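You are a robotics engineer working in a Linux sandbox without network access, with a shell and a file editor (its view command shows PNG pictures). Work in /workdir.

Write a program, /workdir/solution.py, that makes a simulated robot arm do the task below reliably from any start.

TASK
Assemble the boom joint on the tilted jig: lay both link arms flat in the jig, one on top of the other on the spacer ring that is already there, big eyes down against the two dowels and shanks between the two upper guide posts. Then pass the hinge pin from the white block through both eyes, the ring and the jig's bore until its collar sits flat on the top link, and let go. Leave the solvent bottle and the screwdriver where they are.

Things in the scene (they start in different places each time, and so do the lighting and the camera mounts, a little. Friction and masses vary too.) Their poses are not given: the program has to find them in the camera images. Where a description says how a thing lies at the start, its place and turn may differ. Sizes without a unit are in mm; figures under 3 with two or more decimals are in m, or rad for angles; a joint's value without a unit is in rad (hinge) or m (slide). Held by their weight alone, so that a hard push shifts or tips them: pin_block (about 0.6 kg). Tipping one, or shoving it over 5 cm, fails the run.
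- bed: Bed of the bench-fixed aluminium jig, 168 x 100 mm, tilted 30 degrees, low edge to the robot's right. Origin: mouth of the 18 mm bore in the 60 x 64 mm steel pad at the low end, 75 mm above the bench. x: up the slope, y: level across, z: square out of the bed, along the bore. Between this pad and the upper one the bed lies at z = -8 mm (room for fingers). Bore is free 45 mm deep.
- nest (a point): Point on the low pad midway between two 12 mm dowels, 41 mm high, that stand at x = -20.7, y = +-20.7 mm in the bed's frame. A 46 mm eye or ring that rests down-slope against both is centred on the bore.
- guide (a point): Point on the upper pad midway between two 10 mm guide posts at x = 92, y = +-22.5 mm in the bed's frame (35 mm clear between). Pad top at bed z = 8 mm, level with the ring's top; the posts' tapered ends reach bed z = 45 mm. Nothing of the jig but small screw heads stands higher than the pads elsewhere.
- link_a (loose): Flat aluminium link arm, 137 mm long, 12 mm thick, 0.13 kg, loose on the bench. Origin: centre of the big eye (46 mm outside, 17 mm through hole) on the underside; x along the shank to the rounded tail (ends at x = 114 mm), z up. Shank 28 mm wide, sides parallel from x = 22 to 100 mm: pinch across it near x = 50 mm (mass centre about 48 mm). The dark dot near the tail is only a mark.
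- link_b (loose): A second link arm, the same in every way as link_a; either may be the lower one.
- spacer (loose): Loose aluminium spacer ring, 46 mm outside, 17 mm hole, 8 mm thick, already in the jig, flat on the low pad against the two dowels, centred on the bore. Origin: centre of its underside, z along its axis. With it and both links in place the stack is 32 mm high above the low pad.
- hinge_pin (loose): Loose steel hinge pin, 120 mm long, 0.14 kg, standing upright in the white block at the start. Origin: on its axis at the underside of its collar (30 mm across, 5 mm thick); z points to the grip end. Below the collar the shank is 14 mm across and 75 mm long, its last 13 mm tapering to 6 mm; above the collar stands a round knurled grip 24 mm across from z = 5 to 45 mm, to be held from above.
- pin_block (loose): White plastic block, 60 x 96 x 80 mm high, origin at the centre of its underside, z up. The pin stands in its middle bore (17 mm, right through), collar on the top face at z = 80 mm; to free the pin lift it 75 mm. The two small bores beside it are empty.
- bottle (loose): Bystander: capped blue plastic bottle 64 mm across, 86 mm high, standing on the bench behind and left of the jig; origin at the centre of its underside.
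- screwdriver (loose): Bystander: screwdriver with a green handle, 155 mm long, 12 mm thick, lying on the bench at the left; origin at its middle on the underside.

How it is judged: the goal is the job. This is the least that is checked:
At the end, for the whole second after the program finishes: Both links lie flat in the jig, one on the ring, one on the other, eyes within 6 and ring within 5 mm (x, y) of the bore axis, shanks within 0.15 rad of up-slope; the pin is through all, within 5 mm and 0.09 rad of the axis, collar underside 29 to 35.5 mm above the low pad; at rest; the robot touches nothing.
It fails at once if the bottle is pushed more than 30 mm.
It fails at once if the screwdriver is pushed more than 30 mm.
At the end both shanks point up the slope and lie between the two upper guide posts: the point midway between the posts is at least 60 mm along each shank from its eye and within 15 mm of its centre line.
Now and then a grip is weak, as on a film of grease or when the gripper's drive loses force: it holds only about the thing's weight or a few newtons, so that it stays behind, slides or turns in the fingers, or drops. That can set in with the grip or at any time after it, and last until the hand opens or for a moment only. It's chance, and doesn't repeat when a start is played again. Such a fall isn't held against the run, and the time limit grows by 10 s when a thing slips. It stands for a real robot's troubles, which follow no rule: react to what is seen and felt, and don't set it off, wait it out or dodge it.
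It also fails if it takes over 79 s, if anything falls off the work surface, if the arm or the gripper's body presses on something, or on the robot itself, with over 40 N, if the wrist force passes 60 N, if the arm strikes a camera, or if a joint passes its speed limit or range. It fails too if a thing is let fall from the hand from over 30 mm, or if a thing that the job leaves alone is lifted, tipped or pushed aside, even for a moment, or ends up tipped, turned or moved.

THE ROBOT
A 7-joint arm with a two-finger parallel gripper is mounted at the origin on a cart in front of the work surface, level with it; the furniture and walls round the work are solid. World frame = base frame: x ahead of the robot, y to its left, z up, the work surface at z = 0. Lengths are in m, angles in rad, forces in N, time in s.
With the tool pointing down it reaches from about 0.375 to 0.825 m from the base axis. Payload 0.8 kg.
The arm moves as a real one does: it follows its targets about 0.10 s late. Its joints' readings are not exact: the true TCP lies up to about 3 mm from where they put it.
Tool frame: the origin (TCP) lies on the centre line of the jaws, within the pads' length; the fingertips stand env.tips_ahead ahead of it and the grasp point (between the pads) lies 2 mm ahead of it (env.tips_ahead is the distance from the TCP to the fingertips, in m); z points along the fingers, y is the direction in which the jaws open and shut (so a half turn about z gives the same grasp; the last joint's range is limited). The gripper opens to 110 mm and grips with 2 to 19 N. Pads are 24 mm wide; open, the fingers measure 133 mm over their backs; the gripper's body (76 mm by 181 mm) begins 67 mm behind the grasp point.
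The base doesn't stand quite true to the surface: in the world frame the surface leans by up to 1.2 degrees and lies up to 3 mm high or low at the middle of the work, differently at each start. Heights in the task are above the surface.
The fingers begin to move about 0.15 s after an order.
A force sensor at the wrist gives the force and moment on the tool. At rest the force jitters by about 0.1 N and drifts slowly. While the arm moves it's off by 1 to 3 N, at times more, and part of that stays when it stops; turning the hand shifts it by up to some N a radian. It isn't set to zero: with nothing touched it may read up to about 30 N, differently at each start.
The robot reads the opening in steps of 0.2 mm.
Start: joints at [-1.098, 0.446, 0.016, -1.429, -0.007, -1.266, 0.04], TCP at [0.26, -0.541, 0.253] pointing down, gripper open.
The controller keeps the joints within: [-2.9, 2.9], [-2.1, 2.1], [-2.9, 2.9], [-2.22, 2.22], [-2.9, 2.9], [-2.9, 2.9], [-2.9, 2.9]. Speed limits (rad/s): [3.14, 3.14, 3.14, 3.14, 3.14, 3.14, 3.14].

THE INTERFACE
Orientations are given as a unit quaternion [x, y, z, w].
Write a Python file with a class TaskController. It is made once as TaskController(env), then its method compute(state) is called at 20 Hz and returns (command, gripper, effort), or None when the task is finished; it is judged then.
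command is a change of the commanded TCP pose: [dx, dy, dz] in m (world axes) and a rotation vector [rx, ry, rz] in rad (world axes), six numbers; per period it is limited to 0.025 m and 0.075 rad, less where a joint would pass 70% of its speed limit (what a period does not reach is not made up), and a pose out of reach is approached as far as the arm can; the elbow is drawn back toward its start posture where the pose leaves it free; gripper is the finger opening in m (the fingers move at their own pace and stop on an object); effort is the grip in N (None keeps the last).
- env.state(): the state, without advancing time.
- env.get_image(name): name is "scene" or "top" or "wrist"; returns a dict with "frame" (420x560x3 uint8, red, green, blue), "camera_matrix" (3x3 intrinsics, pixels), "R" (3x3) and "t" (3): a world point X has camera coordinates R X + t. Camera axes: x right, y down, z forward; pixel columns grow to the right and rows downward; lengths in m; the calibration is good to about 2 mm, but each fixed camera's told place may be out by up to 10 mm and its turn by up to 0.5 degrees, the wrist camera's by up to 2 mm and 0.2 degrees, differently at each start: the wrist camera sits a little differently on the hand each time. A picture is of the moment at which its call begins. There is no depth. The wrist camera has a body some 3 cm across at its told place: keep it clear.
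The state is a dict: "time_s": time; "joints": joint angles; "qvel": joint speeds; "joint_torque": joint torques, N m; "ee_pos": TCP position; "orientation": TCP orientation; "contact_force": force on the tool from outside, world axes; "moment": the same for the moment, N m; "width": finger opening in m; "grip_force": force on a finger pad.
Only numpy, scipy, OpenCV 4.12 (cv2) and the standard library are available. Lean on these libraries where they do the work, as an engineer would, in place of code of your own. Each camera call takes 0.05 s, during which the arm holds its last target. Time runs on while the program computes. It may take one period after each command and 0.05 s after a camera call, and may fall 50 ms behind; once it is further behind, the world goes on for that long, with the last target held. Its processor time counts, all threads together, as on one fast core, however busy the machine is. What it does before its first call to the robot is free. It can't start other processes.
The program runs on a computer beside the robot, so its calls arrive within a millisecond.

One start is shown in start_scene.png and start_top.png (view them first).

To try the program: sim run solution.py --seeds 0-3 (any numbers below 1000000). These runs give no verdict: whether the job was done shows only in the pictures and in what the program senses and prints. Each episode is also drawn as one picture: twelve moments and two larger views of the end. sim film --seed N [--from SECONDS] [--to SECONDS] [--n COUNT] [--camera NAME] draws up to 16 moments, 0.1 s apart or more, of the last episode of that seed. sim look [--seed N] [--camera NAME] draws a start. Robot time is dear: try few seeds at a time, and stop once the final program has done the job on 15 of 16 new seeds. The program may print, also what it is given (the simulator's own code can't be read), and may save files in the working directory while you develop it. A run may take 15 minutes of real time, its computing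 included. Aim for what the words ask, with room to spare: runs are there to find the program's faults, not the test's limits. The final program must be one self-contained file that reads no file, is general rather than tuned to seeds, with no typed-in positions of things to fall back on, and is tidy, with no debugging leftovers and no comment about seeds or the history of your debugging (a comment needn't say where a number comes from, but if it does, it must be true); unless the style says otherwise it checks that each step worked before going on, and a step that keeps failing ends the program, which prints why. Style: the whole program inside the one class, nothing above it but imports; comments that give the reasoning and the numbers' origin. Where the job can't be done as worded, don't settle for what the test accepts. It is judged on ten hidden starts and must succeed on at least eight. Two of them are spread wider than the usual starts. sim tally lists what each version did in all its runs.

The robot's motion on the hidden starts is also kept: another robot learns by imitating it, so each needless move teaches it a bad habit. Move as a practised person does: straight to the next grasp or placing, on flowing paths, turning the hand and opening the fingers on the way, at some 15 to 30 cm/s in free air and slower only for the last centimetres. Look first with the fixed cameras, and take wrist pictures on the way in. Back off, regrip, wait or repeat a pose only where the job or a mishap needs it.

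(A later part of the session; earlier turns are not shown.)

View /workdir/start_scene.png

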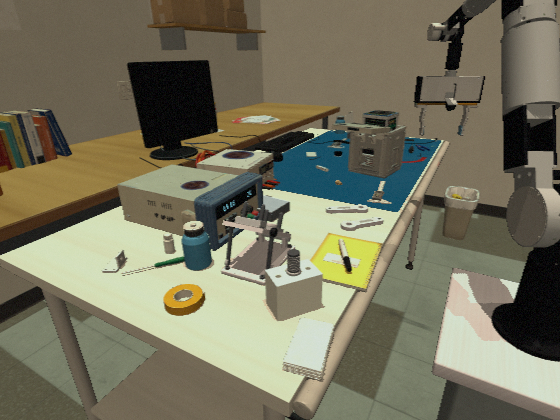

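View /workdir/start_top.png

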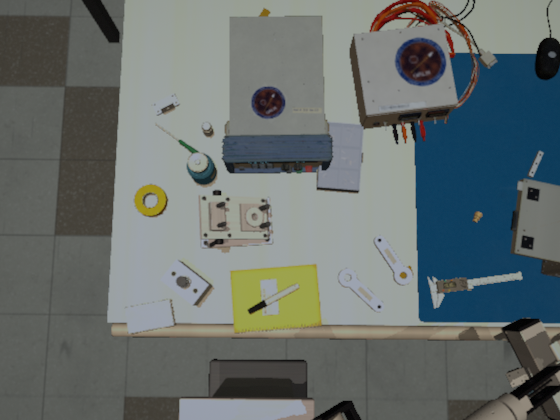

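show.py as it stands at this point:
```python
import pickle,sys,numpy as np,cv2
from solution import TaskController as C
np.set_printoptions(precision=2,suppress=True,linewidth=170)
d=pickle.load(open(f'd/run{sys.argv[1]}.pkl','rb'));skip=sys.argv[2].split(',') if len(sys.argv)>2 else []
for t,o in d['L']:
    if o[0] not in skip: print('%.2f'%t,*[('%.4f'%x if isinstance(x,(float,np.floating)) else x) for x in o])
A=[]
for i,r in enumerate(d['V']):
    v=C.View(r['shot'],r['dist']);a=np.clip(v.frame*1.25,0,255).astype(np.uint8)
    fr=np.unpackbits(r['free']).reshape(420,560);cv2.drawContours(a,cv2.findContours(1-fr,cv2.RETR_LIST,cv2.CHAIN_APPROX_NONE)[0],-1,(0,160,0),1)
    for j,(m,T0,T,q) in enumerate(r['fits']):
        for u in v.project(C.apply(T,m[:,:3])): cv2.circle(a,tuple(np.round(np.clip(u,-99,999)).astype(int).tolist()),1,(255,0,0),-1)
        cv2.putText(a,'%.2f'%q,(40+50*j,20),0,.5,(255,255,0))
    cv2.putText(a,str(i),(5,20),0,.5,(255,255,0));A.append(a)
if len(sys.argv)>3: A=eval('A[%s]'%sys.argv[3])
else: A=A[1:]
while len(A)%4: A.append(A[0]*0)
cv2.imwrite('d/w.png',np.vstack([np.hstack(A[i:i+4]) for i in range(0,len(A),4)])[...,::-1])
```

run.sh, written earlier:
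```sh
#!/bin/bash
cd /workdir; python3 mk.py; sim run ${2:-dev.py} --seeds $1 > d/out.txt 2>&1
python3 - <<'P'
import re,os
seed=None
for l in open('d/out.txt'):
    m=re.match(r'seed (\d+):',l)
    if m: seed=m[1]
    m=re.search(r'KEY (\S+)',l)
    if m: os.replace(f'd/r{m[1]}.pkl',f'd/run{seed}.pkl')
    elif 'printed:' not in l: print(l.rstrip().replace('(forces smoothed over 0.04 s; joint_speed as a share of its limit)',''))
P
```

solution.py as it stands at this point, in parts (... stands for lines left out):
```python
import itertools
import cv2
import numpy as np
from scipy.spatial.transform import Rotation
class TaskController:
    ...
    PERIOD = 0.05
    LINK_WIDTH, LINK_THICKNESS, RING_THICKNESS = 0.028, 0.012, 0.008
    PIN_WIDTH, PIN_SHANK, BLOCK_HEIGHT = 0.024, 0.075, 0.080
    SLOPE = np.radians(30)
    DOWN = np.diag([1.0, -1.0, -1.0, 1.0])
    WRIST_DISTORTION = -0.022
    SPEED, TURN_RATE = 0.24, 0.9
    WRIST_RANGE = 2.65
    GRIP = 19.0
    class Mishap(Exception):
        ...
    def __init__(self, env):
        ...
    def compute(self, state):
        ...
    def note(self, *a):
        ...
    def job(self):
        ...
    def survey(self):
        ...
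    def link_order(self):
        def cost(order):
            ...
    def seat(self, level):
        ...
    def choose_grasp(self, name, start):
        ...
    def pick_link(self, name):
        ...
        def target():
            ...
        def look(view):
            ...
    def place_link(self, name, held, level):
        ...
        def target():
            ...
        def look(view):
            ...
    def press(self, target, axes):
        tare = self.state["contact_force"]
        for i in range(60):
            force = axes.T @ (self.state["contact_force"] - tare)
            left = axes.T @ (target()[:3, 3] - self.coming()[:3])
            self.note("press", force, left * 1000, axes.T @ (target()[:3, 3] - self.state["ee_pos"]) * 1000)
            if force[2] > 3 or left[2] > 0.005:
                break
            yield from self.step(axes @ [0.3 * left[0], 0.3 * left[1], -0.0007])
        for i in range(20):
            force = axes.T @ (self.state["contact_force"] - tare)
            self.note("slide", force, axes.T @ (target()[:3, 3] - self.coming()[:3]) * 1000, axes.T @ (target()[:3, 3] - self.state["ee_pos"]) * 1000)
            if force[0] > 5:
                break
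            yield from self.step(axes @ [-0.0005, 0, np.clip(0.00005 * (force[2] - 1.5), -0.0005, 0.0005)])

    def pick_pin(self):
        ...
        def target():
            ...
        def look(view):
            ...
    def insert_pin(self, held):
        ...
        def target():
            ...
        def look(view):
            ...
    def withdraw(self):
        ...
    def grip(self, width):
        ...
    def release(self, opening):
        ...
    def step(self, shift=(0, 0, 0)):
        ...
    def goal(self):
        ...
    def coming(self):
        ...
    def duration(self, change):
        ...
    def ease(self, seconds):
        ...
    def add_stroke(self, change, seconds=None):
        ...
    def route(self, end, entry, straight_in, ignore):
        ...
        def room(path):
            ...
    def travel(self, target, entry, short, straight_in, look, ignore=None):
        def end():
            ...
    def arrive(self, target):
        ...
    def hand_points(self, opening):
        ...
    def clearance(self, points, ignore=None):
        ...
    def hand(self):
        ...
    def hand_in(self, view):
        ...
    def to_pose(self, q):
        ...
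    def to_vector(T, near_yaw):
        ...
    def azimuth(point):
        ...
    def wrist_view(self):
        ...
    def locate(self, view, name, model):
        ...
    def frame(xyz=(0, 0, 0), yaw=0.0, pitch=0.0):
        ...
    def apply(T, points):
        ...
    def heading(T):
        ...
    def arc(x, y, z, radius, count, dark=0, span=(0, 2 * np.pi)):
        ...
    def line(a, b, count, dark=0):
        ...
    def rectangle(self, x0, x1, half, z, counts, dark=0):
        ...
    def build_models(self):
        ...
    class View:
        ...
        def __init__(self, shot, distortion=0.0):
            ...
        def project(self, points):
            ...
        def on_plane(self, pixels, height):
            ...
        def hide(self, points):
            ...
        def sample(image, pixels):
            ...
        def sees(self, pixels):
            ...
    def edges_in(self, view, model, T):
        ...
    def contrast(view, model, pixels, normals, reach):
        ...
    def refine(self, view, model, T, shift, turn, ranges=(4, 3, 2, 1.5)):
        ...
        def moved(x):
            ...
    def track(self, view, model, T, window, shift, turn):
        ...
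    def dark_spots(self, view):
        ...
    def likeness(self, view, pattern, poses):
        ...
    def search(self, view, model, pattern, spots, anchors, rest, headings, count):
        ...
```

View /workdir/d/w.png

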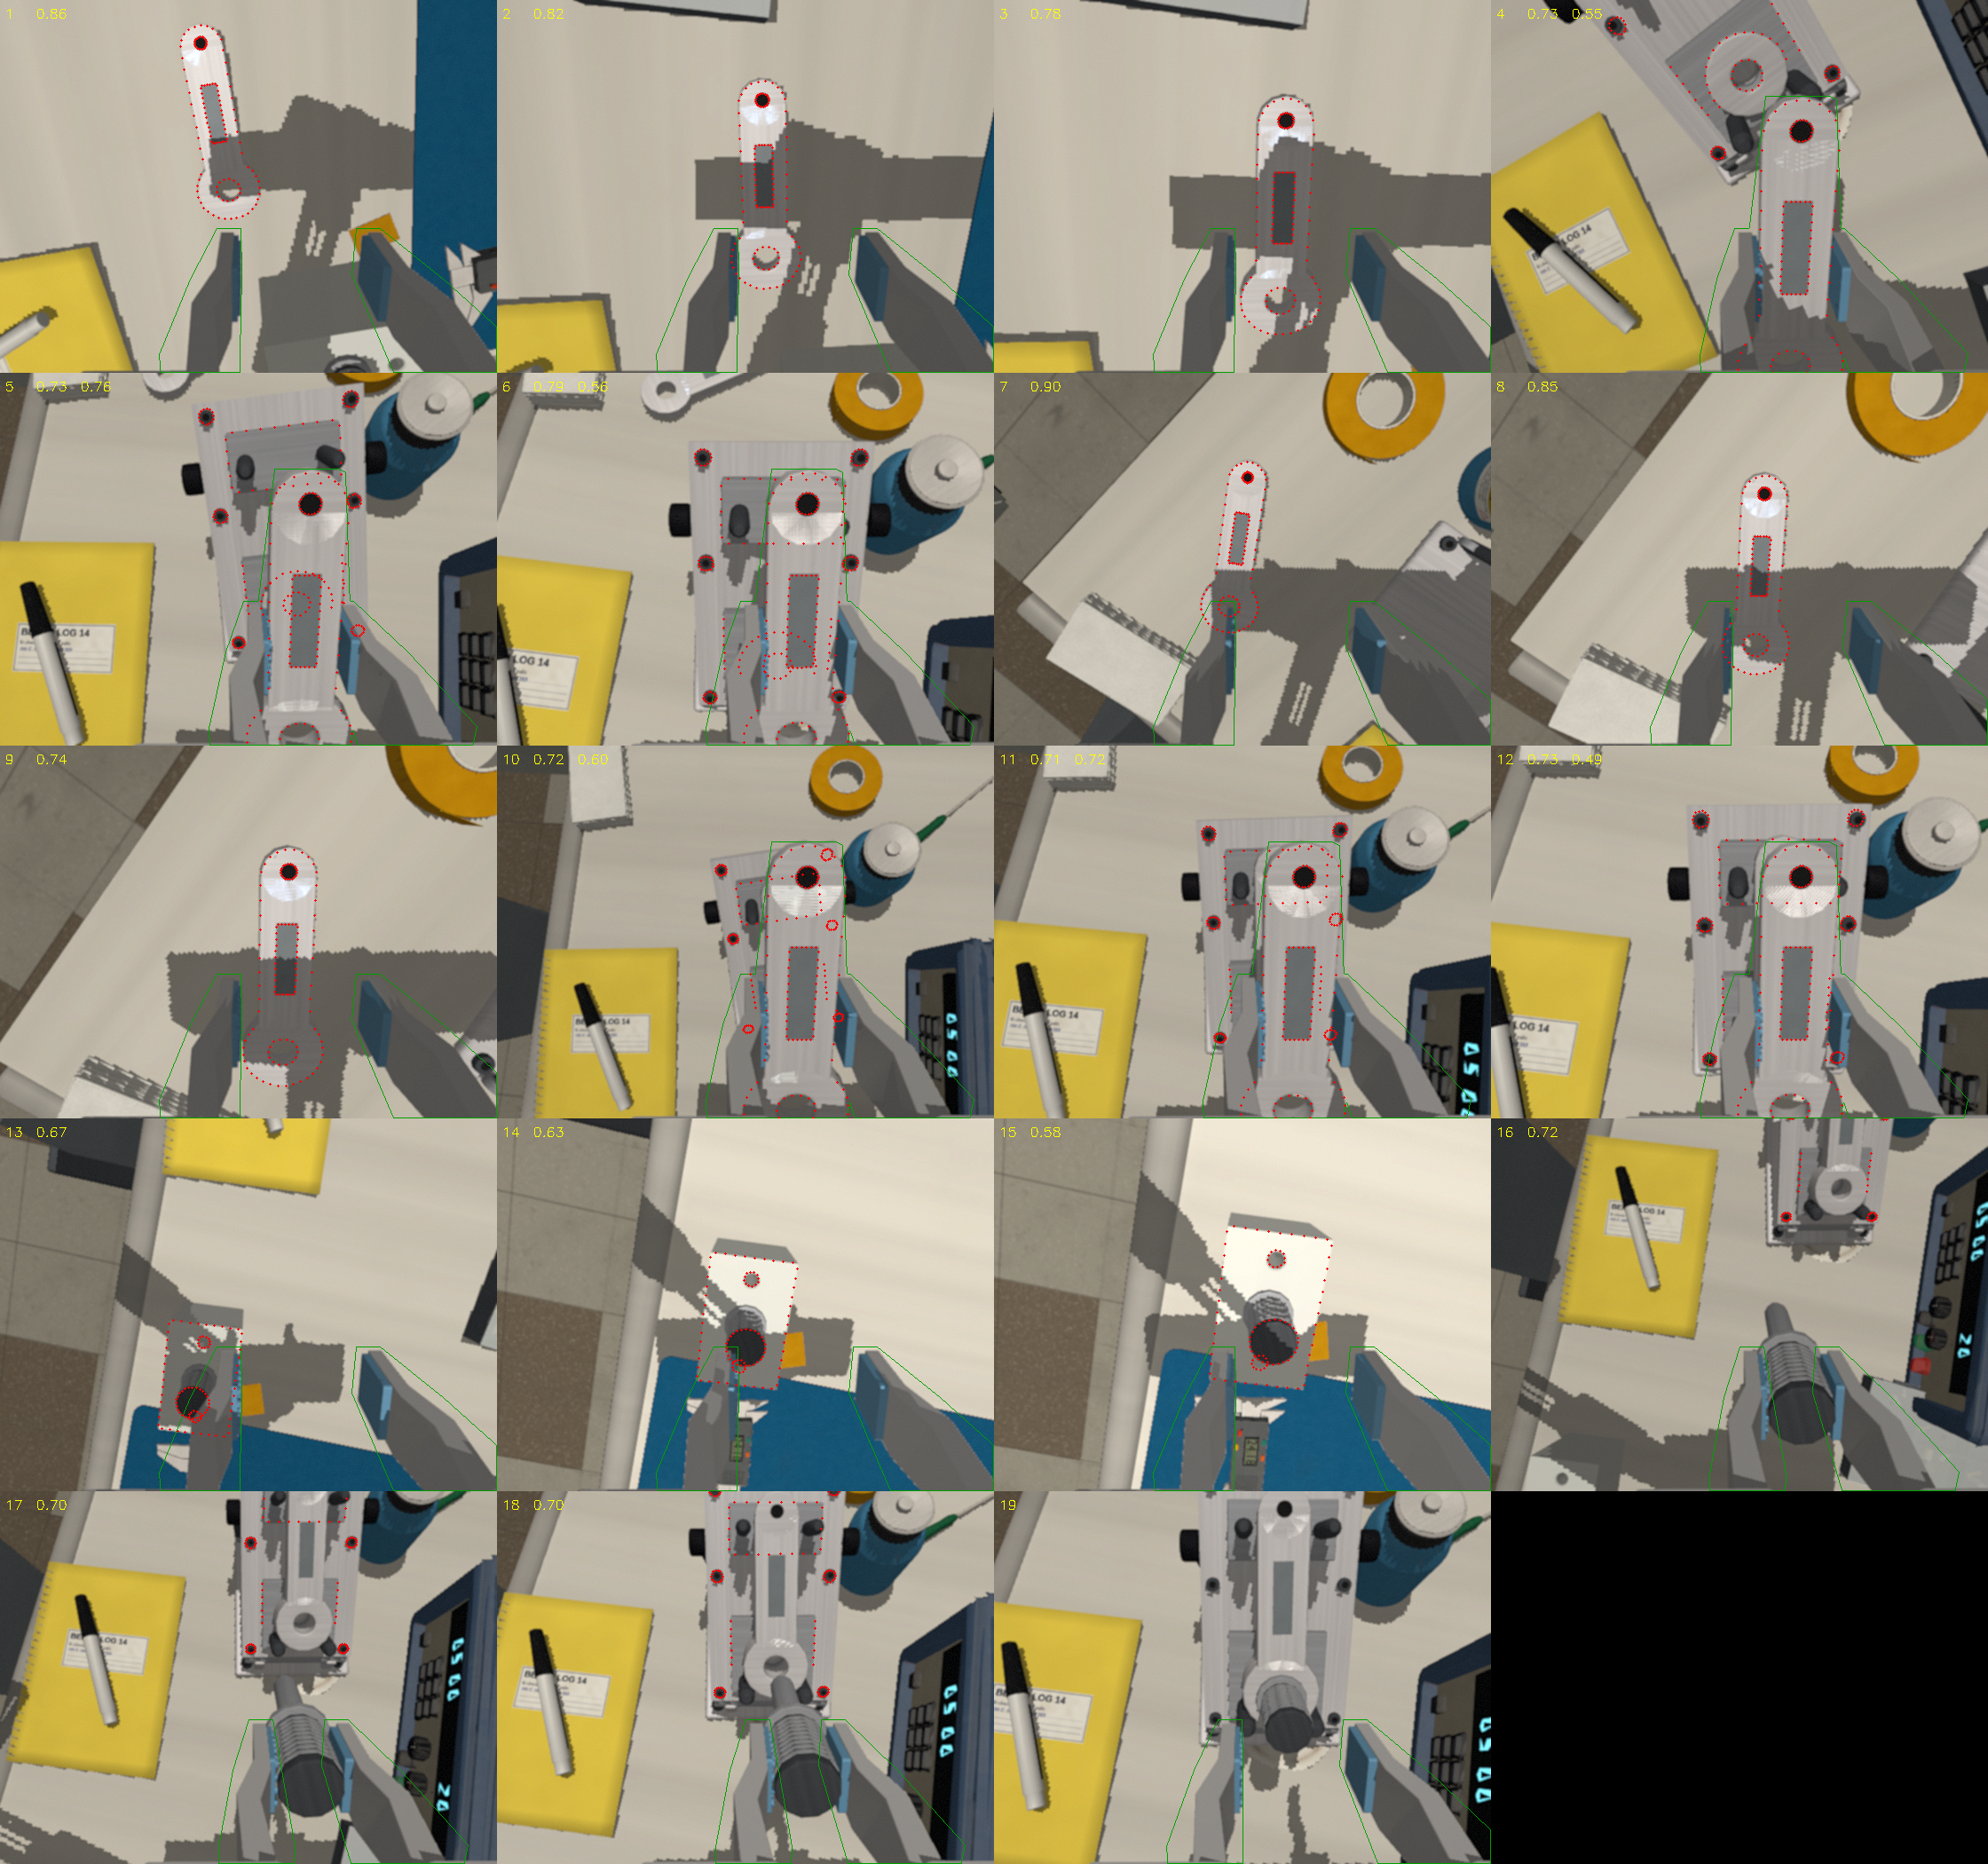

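```bash
cd /workdir; python3 - <<'E'
s=open('solution.py').read()
s=s.replace("if force[2] > 3 or left[2] > 0.005:","if force[2] > 2 or left[2] > 0.004:")
s=s.replace("""        for i in range(20):
            force""","""        yield from self.step(axes[:, 2] * (axes[:, 2] @ (self.state["ee_pos"] - self.coming()) + 0.0003))
        for i in range(10):
            force""")
s=s.replace("if force[0] > 5:","if force[0] > 2.5:").replace("[-0.0005, 0, np.clip(0.00005 * (force[2] - 1.5), -0.0005, 0.0005)]","[-0.0007, 0, np.clip(0.00005 * (force[2] - 1.5), 0, 0.0005)]")
open('solution.py','w').write(s)
E
./run.sh 1-11; for s in $(seq 1 11); do echo == $s; python3 show.py $s grip,arrive,press,slide,insert,grasp,route| cut -c1-110; done
```

```text
seed 1: ran (23.76 s, 0.26 s of it while the program computed)
  peaks : {'wrist_N': 13.82, 'joint_speed': 0.33}
seed 2: ran (24.16 s, 0.26 s of it while the program computed)
  peaks : {'wrist_N': 26.86, 'joint_speed': 0.36}
seed 3: ran (7.6 s, 0.3 s of it while the program computed)
  peaks : {'wrist_N': 13.07, 'joint_speed': 0.24}
    Giving up: the wrist camera did not find its target
seed 4: ran (18.38 s, 0.23 s of it while the program computed)
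  peaks : {'wrist_N': 20.56, 'joint_speed': 0.4}
    Giving up: the wrist camera did not find its target
seed 5: ran (6.01 s, 0.26 s of it while the program computed)
  peaks : {'wrist_N': 19.75, 'joint_speed': 0.17}
    Giving up: the fingers closed to 109.7 mm
seed 6: ran (19.69 s, 0.19 s of it while the program computed)
  peaks : {'wrist_N': 7.22, 'joint_speed': 0.38}
    Giving up: the part slipped out of the fingers
seed 7: ran (5.36 s, 0.26 s of it while the program computed)
  peaks : {'wrist_N': 8.48, 'joint_speed': 0.1}
    Giving up: the part slipped out of the fingers
seed 8: ran (26.17 s, 0.22 s of it while the program computed)
  peaks : {'wrist_N': 9.35, 'joint_speed': 0.52}
seed 9: ran (24.24 s, 0.24 s of it while the program computed)
  peaks : {'wrist_N': 9.84, 'joint_speed': 0.34}
seed 10: ran (26.39 s, 0.29 s of it while the program computed)
  peaks : {'wrist_N': 18.23, 'joint_speed': 0.43}
seed 11: ran (25.77 s, 0.42 s of it while the program computed)
  peaks : {'wrist_N': 13.63, 'joint_speed': 0.39}
seed 1 drawn, picture: /workdir/pics/film_25_1.png
seed 2 drawn, picture: /workdir/pics/film_25_2.png
seed 3 drawn, picture: /workdir/pics/film_25_3.png
seed 4 drawn, picture: /workdir/pics/film_25_4.png
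seed 5 drawn, picture: /workdir/pics/film_25_5.png
seed 6 drawn, picture: /workdir/pics/film_25_6.png
seed 7 drawn, picture: /workdir/pics/film_25_7.png
seed 8 drawn, picture: /workdir/pics/film_25_8.png
seed 9 drawn, picture: /workdir/pics/film_25_9.png
seed 10 drawn, picture: /workdir/pics/film_25_10.png
seed 11 drawn, picture: /workdir/pics/film_25_11.png
11 run
== 1
1.81 locate link 2 0.8092 [ 547.27 -351.15    0.18  -15.85    0.05    0.01] [ 8.88 -9.22  0.18]
2.16 locate link 2 0.7989 [ 546.31 -352.11    0.12  -15.65    0.06    0.01] [-0.96 -0.97 -0.05]
2.41 locate link 2 0.8000 [ 546.25 -352.52    0.87  -15.64    0.13   -0.01] [-0.06 -0.41  0.75]
5.31 held 0.7063 [-48.97  -1.02  16.06  -0.22   0.08 179.99]
5.31 locate jig 0.6642 [573.1  -93.82  77.36 104.47 -29.93  -0.22] [-2.5  -2.59  2.49]
5.96 held 0.7063 [-48.85  -0.99  16.02  -0.3    0.33 179.99]
5.96 locate jig 0.6992 [573.99 -94.43  76.15 104.41 -29.99  -0.22] [ 0.89 -0.61 -1.21]
6.36 held 0.6713 [-48.77  -1.02  16.13  -0.27   0.49 179.99]
6.36 locate jig 0.5638 [574.33 -94.44  75.9  104.47 -30.01  -0.24] [ 0.34 -0.   -0.26]
9.31 locate link 1 0.8056 [463.45 173.05  -1.91 -57.14   0.03   0.01] [-2.43 -4.33 -2.09]
9.56 locate link 1 0.7111 [463.7  172.33  -1.26 -56.95   0.04   0.02] [ 0.26 -0.72  0.65]
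9.76 locate link 1 0.7500 [463.77 172.36   0.1  -56.95   0.09   0.02] [0.06 0.03 1.36]
13.91 held 0.7218 [  49.99   -1.15   15.02  179.89   -0.13 -179.99]
13.91 locate jig 0.5521 [576.55 -91.43  77.08 104.77 -29.94  -0.35] [2.22 3.   1.18]
14.86 held 0.7299 [  50.1    -1.23   14.8   179.85   -0.3  -179.99]
14.86 locate jig 0.8000 [576.72 -92.44  77.67 104.33 -29.87  -0.09] [ 0.17 -1.    0.59]
15.16 held 0.7518 [  50.2    -1.27   14.57  179.83   -0.38 -179.99]
15.16 locate jig 0.6538 [576.6  -91.63  75.86 104.36 -29.79  -0.1 ] [-0.12  0.81 -1.81]
17.61 locate block 0.6000 [ 463.01 -338.48   -0.2   -90.86   -0.08   -0.02] [ 0.29 -2.89 -0.38]
17.91 locate block 0.6133 [ 462.67 -337.97    0.05  -91.06   -0.26   -0.25] [-0.33  0.51  0.26]
18.16 locate block 0.5724 [ 462.59 -338.07    1.    -91.03   -0.28   -0.27] [-0.08 -0.1   0.95]
19.11 pin [   0.18    0.4    26.54    0.     -0.07 -179.94]
20.26 locate jig 0.7534 [575.63 -92.31  78.11 104.28 -29.89  -0.07] [-0.96 -0.68  2.25]
20.56 locate jig 0.6108 [576.11 -91.71  76.83 104.33 -29.93  -0.07] [ 0.47  0.61 -1.28]
20.86 locate jig 0.5444 [576.26 -91.9   76.7  104.34 -29.88  -0.06] [ 0.15 -0.19 -0.13]
== 2
2.11 locate link 1 0.8611 [ 493.37 -225.48   -5.9  -158.18    0.05    0.  ] [-8.66 -1.52 -5.9 ]
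2.51 locate link 1 0.8222 [ 493.29 -226.89   -6.29 -158.23    0.12    0.  ] [-0.09 -1.41 -0.39]
2.76 locate link 1 0.7833 [ 493.31 -227.64   -5.59 -158.41    0.18    0.  ] [ 0.02 -0.75  0.71]
5.41 held 0.7626 [  50.37    0.64   15.2  -179.92   -0.44 -179.99]
5.41 locate jig 0.3516 [574.28  31.98  74.87 111.96 -29.9    0.04] [-1.76  4.07  6.38]
6.01 held 0.7554 [  50.62    0.64   14.66 -179.89   -0.69 -179.98]
6.01 locate jig 0.7570 [575.04  28.57  79.43 111.94 -30.01  -0.01] [-1.    0.67 10.94]
6.41 held 0.7626 [  50.65    0.52   14.53 -179.99   -0.75 -179.98]
6.41 locate jig 0.6102 [575.2   28.3   79.49 112.11 -30.05  -0.17] [ 0.16 -0.27  0.06]
9.46 locate link 2 0.7714 [ 591.82 -356.31   -7.07  100.28    0.03    0.  ] [ 1.35  1.51 -1.17]
9.76 locate link 2 0.7500 [ 592.13 -354.67   -5.86  100.49    0.01   -0.  ] [0.31 1.63 1.21]
10.01 locate link 2 0.8500 [ 592.34 -354.56   -4.52  100.56   -0.04   -0.  ] [0.21 0.11 1.34]
12.21 held 0.7536 [  50.84    0.55   15.98 -179.96    0.65 -180.  ]
12.21 locate jig 0.8081 [574.65  28.94  80.17 111.95 -30.03  -0.07] [-0.55  0.64  0.68]
12.51 held 0.7826 [  50.76    0.52   16.15  180.      0.68 -179.99]
12.51 locate jig 0.8542 [574.78  29.27  79.67 112.04 -30.    -0.12] [ 0.13  0.33 -0.5 ]
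12.81 held 0.7609 [  50.68    0.59   16.41 -179.97    0.8  -179.99]
12.81 locate jig 0.6529 [575.1   28.45  79.29 112.08 -30.01  -0.2 ] [ 0.32 -0.82 -0.38]
15.56 locate block 0.4786 [502.24 241.01   2.    78.88  -0.19  -0.05] [-3.16  3.65  7.9 ]
15.91 locate block 0.5208 [502.73 239.51   1.53  78.72  -0.13   0.02] [-2.67  2.15  7.44]
16.16 locate block 0.4795 [502.87 238.92   1.68  78.67  -0.24   0.12] [ 0.14 -0.59  0.15]
17.06 pin [   0.55   -1.06   27.25   -0.     -0.12 -179.98]
18.46 locate jig 0.8269 [574.99  28.82  77.01 112.22 -29.98  -0.33] [-0.11  0.37 -2.28]
18.81 locate jig 0.7108 [575.03  28.77  78.06 112.23 -30.02  -0.32] [ 0.04 -0.05  1.05]
19.21 locate jig 0.5799 [574.79  28.84  77.78 112.26 -30.23  -0.42] [-0.25  0.07 -0.28]
== 3
1.80 locate link 2 0.8977 [ 367.43 -268.84   -7.41    0.59   -0.04   -0.01] [-0.75  7.07 -7.41]
2.10 locate link 2 0.8605 [ 366.96 -269.51   -8.78    0.34   -0.11   -0.01] [-0.48 -0.67 -1.37]
2.35 locate link 2 0.8056 [ 367.13 -270.12   -7.85    0.33   -0.17   -0.01] [ 0.17 -0.61  0.93]
5.30 held 0.7203 [-49.54   0.42  15.29   0.    -0.   179.99]
5.30 locate jig 0.4621 [601.68 -12.42  72.78  87.13 -29.94  -0.6 ] [1.59 2.16 5.71]
5.75 held 0.6993 [-49.47   0.34  15.3    0.02   0.25 179.98]
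5.75 locate jig 0.4453 [602.25 -10.77  71.96  86.67 -29.95  -0.36] [2.16 3.81 4.9 ]
6.10 held 0.7063 [-49.29   0.38  15.53  -0.06   0.64 179.97]
6.10 locate jig 0.2905 [601.55 -10.75  68.37  86.07 -29.96   0.01] [1.46 3.83 1.3 ]
== 4
2.43 locate link 2 0.8286 [ 457.95 -277.      0.84 -119.29   -0.02   -0.01] [10.35 -4.06  0.84]
2.93 locate link 2 0.7944 [ 458.05 -277.54    2.54 -119.25   -0.08   -0.  ] [ 0.1  -0.53  1.71]
3.18 locate link 2 0.8444 [ 458.16 -277.29    4.02 -119.19   -0.13    0.  ] [0.11 0.25 1.47]
6.43 held 0.7552 [  50.22   -0.03   16.48  179.78   -0.01 -180.  ]
6.43 locate jig 0.6368 [548.86  -6.99  79.49 107.38 -30.14  -0.72] [-1.75  2.43  3.56]
7.18 held 0.7413 [  50.35    0.03   16.55  179.83    0.13 -179.99]
7.18 locate jig 0.8115 [549.14  -6.23  78.28 107.59 -30.01  -0.79] [ 0.28  0.76 -1.21]
7.58 held 0.7447 [  50.45    0.03   16.35  179.82    0.03 -179.98]
7.58 locate jig 0.7190 [549.23  -6.49  78.45 107.72 -29.98  -0.82] [ 0.09 -0.26  0.17]
10.38 locate link 1 0.7958 [ 550.95 -310.09    1.08   94.66   -0.01    0.  ] [2.24 2.53 0.25]
10.63 locate link 1 0.8222 [ 550.67 -309.77    1.08   94.71   -0.01    0.01] [-0.28  0.32  0.  ]
10.88 locate link 1 0.8167 [ 550.69 -309.95    1.95   94.83   -0.02    0.02] [ 0.01 -0.18  0.87]
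12.78 held 0.7754 [  49.85   -0.03   16.22  179.74   -0.15 -180.  ]
12.78 locate jig 0.5649 [548.37  -7.78  79.03 107.87 -29.98  -0.9 ] [-0.86 -1.29  0.57]
13.13 held 0.7391 [  49.79   -0.02   16.4   179.71   -0.09 -180.  ]
13.13 locate jig 0.7444 [548.9   -6.53  78.55 107.59 -29.93  -0.74] [ 0.54  1.25 -0.48]
13.43 held 0.7681 [  49.91   -0.1    16.12  179.66   -0.22 -179.99]
13.43 locate jig 0.7438 [549.2   -6.47  78.51 107.66 -29.89  -0.72] [ 0.3   0.06 -0.04]
16.28 locate block 0.3333 [498.99 245.37   2.74  84.77  -0.04   0.03] [-4.    2.61  1.9 ]
16.63 locate block 0.4897 [497.89 248.32   0.13  86.44  -0.     0.05] [-5.1   5.56 -0.7 ]
16.88 locate block 0.4828 [497.97 247.69   0.59  86.67   0.03   0.09] [-5.02  4.93 -0.25]
== 5
3.46 locate link 2 0.8111 [465.99 118.98  -3.47  14.71  -0.01   0.01] [ 0.79  2.19 -3.47]
3.76 locate link 2 0.7667 [465.73 118.76  -0.17  14.63   0.02  -0.  ] [-0.25 -0.22  3.3 ]
4.01 locate link 2 0.7778 [465.9  118.7    1.05  14.69  -0.01  -0.04] [ 0.17 -0.06  1.22]
== 6
1.44 locate link 1 0.8256 [ 413.77 -322.48    1.61  -21.4     0.01   -0.01] [-1.25  7.95  1.61]
1.69 locate link 1 0.7076 [ 413.46 -323.6     3.03  -21.2     0.04   -0.01] [-0.31 -1.12  1.42]
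1.94 locate link 1 0.7722 [ 413.39 -324.29    3.91  -21.02    0.06   -0.02] [-0.07 -0.69  0.88]
5.19 held 0.7639 [-48.     0.94  15.01  -0.11  -0.07 179.99]
5.19 locate jig 0.7231 [567.51  14.47  79.24  96.86 -29.92  -0.45] [ 1.9  -4.26  2.61]
5.69 held 0.8207 [-47.84   0.91  14.98  -0.17   0.31 179.98]
5.69 locate jig 0.7480 [568.02  13.48  79.63  96.78 -29.97  -0.43] [ 0.51 -0.98  0.39]
5.94 held 0.8138 [-47.77   0.89  15.01  -0.2    0.47 179.98]
5.94 locate jig 0.6176 [568.27  13.68  79.39  96.85 -30.03  -0.44] [ 0.24  0.19 -0.24]
9.19 locate link 2 0.8371 [ 529.83 -213.34    3.79 -159.66   -0.04   -0.  ] [ 0.65 -3.89  2.17]
9.59 locate link 2 0.8389 [ 529.26 -213.09    3.38 -159.9    -0.08   -0.02] [-0.57  0.25 -0.4 ]
9.84 locate link 2 0.8667 [ 529.24 -213.01    3.95 -159.92   -0.14   -0.02] [-0.01  0.08  0.56]
12.49 held 0.7626 [  50.39    0.74   17.21  179.91    1.03 -179.99]
12.49 locate jig 0.7056 [566.59  13.26  82.16  96.55 -30.08  -0.32] [-1.68 -0.42  2.77]
13.09 held 0.7770 [  50.28    0.71   17.61  179.87    1.24 -179.99]
13.09 locate jig 0.7778 [567.01  13.75  81.36  96.61 -30.02  -0.34] [ 0.43  0.49 -0.8 ]
13.49 held 0.7698 [  50.47    0.74   17.26  179.91    1.11 -179.98]
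13.49 locate jig 0.7542 [567.17  13.67  81.21  96.83 -30.13  -0.48] [ 0.16 -0.08 -0.15]
16.19 locate block 0.6735 [451.03 236.53   3.87  84.1   -0.    -0.04] [ 0.28 -1.05  2.26]
16.54 locate block 0.5467 [451.57 234.58   5.05  84.12   0.07   0.14] [ 0.54 -1.95  1.18]
16.79 locate block 0.5646 [451.31 234.41   4.86  84.27   0.07   0.37] [-0.26 -0.18 -0.2 ]
17.79 pin [ -0.31  -0.95  25.82   0.    -0.08 179.93]
== 7
2.01 locate link 1 0.7722 [ 552.14 -358.29   -2.9     2.13    0.03   -0.01] [-3.56  2.   -2.9 ]
2.36 locate link 1 0.8239 [ 551.4  -359.07   -3.82    2.02    0.01   -0.  ] [-0.73 -0.78 -0.92]
2.61 locate link 1 0.8056 [ 551.23 -359.44   -3.45    2.03   -0.02   -0.  ] [-0.18 -0.37  0.38]
== 8
1.87 locate link 1 0.8500 [ 500.14 -358.83   -2.14    6.9     0.     -0.02] [ 1.74  6.86 -2.14]
2.22 locate link 1 0.8046 [ 499.22 -360.37   -1.3     7.17    0.07   -0.02] [-0.92 -1.54  0.84]
2.47 locate link 1 0.7722 [ 498.55 -360.91   -0.32    7.09    0.07   -0.02] [-0.66 -0.54  0.98]
5.67 held 0.7394 [-48.92  -0.32  15.14  -0.1    0.06 180.  ]
5.67 locate jig 0.8357 [557.46  58.58  77.21 108.94 -29.88  -0.45] [-2.03 -1.61  4.36]
6.12 held 0.7535 [-48.82  -0.39  15.06  -0.07   0.2  179.99]
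6.12 locate jig 0.7338 [558.06  57.87  76.05 108.79 -29.93  -0.46] [ 0.6  -0.71 -1.16]
6.37 held 0.7606 [-48.77  -0.36  15.16  -0.12   0.4  179.99]
6.37 locate jig 0.7214 [557.85  58.15  74.62 108.78 -29.98  -0.5 ] [-0.22  0.28 -1.42]
10.12 locate link 2 0.8556 [421.25 233.67  -3.36  11.61   0.01   0.01] [-4.9  -1.62 -1.23]
10.42 locate link 2 0.8167 [421.2  233.57  -2.59  11.57   0.06   0.03] [-0.05 -0.1   0.77]
10.67 locate link 2 0.7833 [421.7  233.48  -1.25  11.72   0.04   0.01] [ 0.49 -0.09  1.35]
14.27 held 0.7746 [-49.2   -0.37  15.07  -0.05   0.06 180.  ]
14.27 locate jig 0.8571 [558.33  58.26  74.44 108.91 -30.04  -0.61] [ 0.48  0.11 -0.18]
14.62 held 0.8028 [-49.12  -0.38  15.07  -0.08   0.22 179.99]
14.62 locate jig 0.8772 [557.99  58.12  74.28 108.76 -30.08  -0.6 ] [-0.34 -0.14 -0.16]
14.87 held 0.8169 [-49.    -0.45  15.02  -0.06   0.43 179.99]
14.87 locate jig 0.6867 [557.86  58.18  74.41 108.76 -30.08  -0.56] [-0.13  0.06  0.13]
17.52 locate block 0.5042 [ 384.24 -268.     -4.32 -105.74   -0.12   -0.07] [-0.75 -7.36 -2.19]
17.87 locate block 0.6283 [ 384.7  -264.36   -0.74 -105.61   -0.06   -0.09] [0.46 3.64 3.58]
18.17 locate block 0.6190 [ 384.98 -263.71   -0.73 -105.47    0.01   -0.13] [0.27 0.65 0.01]
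19.17 pin [  -0.87   -1.44   26.39   -0.05   -0.05 -179.97]
20.57 locate jig 0.7302 [558.59  59.26  77.97 109.17 -30.04  -0.73] [0.73 1.08 3.55]
20.82 locate jig 0.7887 [558.17  57.96  78.4  109.05 -30.04  -0.67] [-0.42 -1.3   0.43]
21.12 locate jig 0.7500 [557.95  57.96  75.53 108.68 -30.03  -0.48] [-0.22  0.   -2.87]
== 9
1.69 locate link 2 0.7576 [ 510.08 -273.73    0.86  145.57   -0.03    0.01] [-9.42 -0.88  0.86]
1.94 locate link 2 0.7778 [ 509.37 -274.5     0.07  145.45   -0.06    0.  ] [-0.71 -0.76 -0.79]
2.19 locate link 2 0.8333 [ 509.22 -275.25    1.23  145.38   -0.11    0.01] [-0.16 -0.75  1.16]
4.14 held 0.7622 [  51.6     0.82   15.05  179.76    0.01 -179.99]
4.14 locate jig 0.5311 [594.68 -76.08  76.41  87.82 -30.     0.11] [-0.77 -1.87  0.71]
4.64 held 0.7273 [  51.72    0.72   14.8   179.68   -0.1  -179.98]
4.64 locate jig 0.7619 [594.59 -75.89  75.65  87.91 -29.93   0.08] [-0.09  0.19 -0.75]
4.99 held 0.7483 [  51.81    0.67   14.49  179.66   -0.24 -179.98]
4.99 locate jig 0.7436 [594.32 -76.85  76.46  88.14 -29.83  -0.  ] [-0.27 -0.97  0.81]
8.29 locate link 1 0.7574 [ 361.16 -300.3    -0.27  -21.67    0.02    0.01] [-1.47 -3.5  -1.13]
8.69 locate link 1 0.7500 [ 362.11 -298.95    1.96  -21.81    0.07    0.02] [0.95 1.34 2.23]
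8.94 locate link 1 0.7389 [ 362.33 -298.49    3.16  -21.84    0.05    0.01] [0.23 0.46 1.2 ]
11.84 held 0.7014 [-48.94   1.15  15.91  -0.11   0.09 179.99]
11.84 locate jig 0.6490 [595.87 -75.75  77.83  88.38 -29.84  -0.12] [1.55 1.1  1.37]
12.49 held 0.7083 [-48.83   1.09  15.97  -0.12   0.38 179.98]
12.49 locate jig 0.5515 [596.3  -75.56  74.9   88.2  -29.84  -0.05] [ 0.43  0.18 -2.93]
12.89 held 0.7014 [-48.74   1.07  16.02  -0.15   0.61 179.98]
12.89 locate jig 0.5797 [596.04 -76.01  74.32  88.2  -29.83  -0.01] [-0.27 -0.45 -0.57]
15.54 locate block 0.7533 [495.11 125.04  -2.77  61.12  -0.04   0.06] [-1.19 -0.   -3.63]
15.89 locate block 0.7400 [495.26 124.45  -2.72  61.27  -0.02   0.21] [ 0.15 -0.59  0.05]
16.14 locate block 0.5634 [495.54 123.89  -2.89  61.52   0.05   0.23] [ 0.28 -0.56 -0.18]
17.14 pin [  0.12   2.72  25.13   0.02  -0.03 179.94]
18.49 locate jig 0.6203 [597.55 -76.07  74.36  88.47 -29.87  -0.14] [ 1.51 -0.06  0.04]
18.89 locate jig 0.6827 [596.4  -76.29  75.59  88.15 -29.86   0.01] [-1.16 -0.22  1.23]
19.29 locate jig 0.6802 [596.02 -76.1   75.58  88.12 -29.86   0.04] [-0.38  0.18 -0.01]
== 10
1.94 locate link 2 0.8333 [ 579.55 -223.68   -1.01 -106.76    0.01   -0.  ] [ 3.74 -1.2  -1.01]
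2.24 locate link 2 0.7184 [ 577.75 -223.79   -3.59 -105.91    0.05    0.  ] [-1.8  -0.1  -2.59]
2.49 locate link 2 0.8090 [ 577.4  -224.08   -3.24 -105.82    0.05    0.01] [-0.35 -0.29  0.35]
6.64 held 0.8309 [ -54.85   -0.9     3.68   -0.11  -17.24 -179.97]
6.64 locate jig 0.3869 [540.92  34.05  74.68  90.02 -30.02   0.04] [-6.13 -0.61  1.  ]
7.64 held 0.8015 [-54.87  -1.11   3.8    0.02 -17.05 179.98]
7.64 locate jig 0.8333 [542.88  32.61  77.12  90.32 -30.02  -0.18] [-4.17 -2.04  3.43]
8.04 held 0.7883 [-54.92  -1.05   3.85  -0.03 -17.04 179.99]
8.04 locate jig 0.6757 [543.2   32.06  77.94  90.36 -30.03  -0.17] [ 0.32 -0.55  0.83]
11.59 locate link 1 0.8778 [495.51 241.38   1.69 156.67   0.01   0.01] [-3.5  -5.52  2.7 ]
11.89 locate link 1 0.8444 [496.07 240.75   2.64 156.6    0.01   0.01] [ 0.57 -0.62  0.95]
12.14 locate link 1 0.8034 [496.39 240.79   3.01 156.64  -0.05   0.01] [0.32 0.04 0.37]
14.64 held 0.6620 [-50.87  -1.02  17.24   0.02   0.52 179.99]
14.64 locate jig 0.6526 [543.52  32.48  76.7   90.07 -30.16  -0.1 ] [ 0.33  0.42 -1.24]
15.09 held 0.7254 [-50.79  -0.99  17.17  -0.06   0.75 179.98]
15.09 locate jig 0.6385 [543.06  33.02  75.97  90.33 -30.19  -0.28] [-0.46  0.54 -0.73]
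15.44 held 0.7817 [-50.63  -1.02  17.43  -0.04   1.12 179.98]
15.44 locate jig 0.6623 [542.96  33.04  76.31  90.35 -30.22  -0.26] [-0.11  0.01  0.34]
18.24 locate block 0.5750 [ 464.55 -337.52   -0.41  -64.46    0.06   -0.09] [-1.95 -4.65  0.59]
18.54 locate block 0.5793 [ 463.91 -337.65   -0.53  -64.32    0.01   -0.22] [-0.64 -0.14 -0.12]
18.79 locate block 0.6443 [ 463.66 -338.1     0.68  -64.38   -0.28   -0.48] [-0.25 -0.45  1.22]
19.69 pin [ -0.54  -0.83  26.96   0.02  -0.1  179.98]
21.09 locate jig 0.7452 [541.74  32.95  76.68  90.54 -30.2   -0.37] [-1.21 -0.09  0.37]
21.34 locate jig 0.8088 [542.14  32.58  78.57  90.24 -30.17  -0.17] [ 0.4  -0.38  1.89]
21.64 locate jig 0.7955 [542.61  32.81  77.08  90.29 -30.14  -0.15] [ 0.47  0.23 -1.48]
== 11
1.52 locate link 2 0.5975 [ 419.85 -229.36   -2.35  -85.23   -0.08   -0.  ] [12.9   5.76 -2.35]
1.77 locate link 2 0.5116 [ 420.12 -229.63   -3.8   -85.01   -0.16    0.  ] [ 0.27 -0.27 -1.44]
2.02 locate link 2 0.7222 [ 418.45 -229.07   -6.39  -84.89   -0.17    0.01] [-1.68  0.57 -2.6 ]
5.72 held 0.7484 [ -47.14    0.93   34.21    0.09   17.1  -179.97]
5.72 locate jig 0.5946 [590.41 -86.49  75.36  87.53 -29.91   0.23] [ 0.53 -4.63  2.31]
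6.58 held 0.7290 [ -46.41    0.68   33.7     0.16   17.65 -179.94]
6.58 locate jig 0.6776 [591.81 -86.41  71.26  87.62 -29.94   0.1 ] [ 1.4   0.08 -4.1 ]
6.83 held 0.6645 [ -46.15    0.61   33.31    0.13   17.81 -179.95]
6.83 locate jig 0.6194 [591.64 -86.54  71.27  87.39 -29.82   0.23] [-0.17 -0.13  0.01]
9.97 locate link 1 0.4778 [ 554.8   137.15   -4.33 -131.21    0.03    0.  ] [-0.17 -3.22 -1.97]
10.22 locate link 1 0.4389 [ 554.77  137.16   -4.73 -130.73    0.02   -0.01] [-0.2  -3.22 -2.38]
10.43 locate link 1 0.6889 [ 554.67  136.79   -3.37 -130.87   -0.05   -0.04] [-0.3  -3.59 -1.02]
14.28 held 0.7848 [  44.41    0.55    5.66  179.73  -17.49 -179.91]
14.28 locate jig 0.7159 [589.39 -85.23  73.92  87.23 -29.8    0.31] [-2.25  1.3   2.65]
15.03 held 0.7532 [  44.38    0.61    5.95  179.77  -17.4  -179.92]
15.03 locate jig 0.6939 [590.35 -84.34  75.02  87.23 -29.75   0.3 ] [0.96 0.9  1.1 ]
15.43 held 0.7658 [  44.4     0.6     5.93  179.75  -17.41 -179.92]
15.43 locate jig 0.7422 [590.59 -84.7   74.56  87.56 -29.83   0.01] [ 0.24 -0.36 -0.45]
17.68 locate block 0.4526 [ 508.28 -240.38   -5.41  -90.09   -0.08    0.05] [-1.31 -3.68 -3.06]
18.02 locate block 0.5000 [ 508.38 -240.78   -5.95  -89.74   -0.11    0.01] [-1.21 -4.07 -3.6 ]
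18.32 locate block 0.5667 [ 509.24 -239.87   -5.71  -90.22   -0.02    0.11] [0.86 0.91 0.24]
19.27 pin [ -0.35  -0.08  26.95  -0.02  -0.12 179.98]
20.07 locate jig 0.5168 [589.39 -83.51  76.96  87.31 -29.85   0.13] [-1.2   1.18  2.4 ]
20.43 locate jig 0.4796 [589.96 -84.58  76.44  87.51 -29.81   0.03] [ 0.57 -1.07 -0.53]
20.73 locate jig 0.6725 [590.29 -83.51  73.46  87.56 -29.94  -0.04] [ 0.9  0.  -3.5]
```

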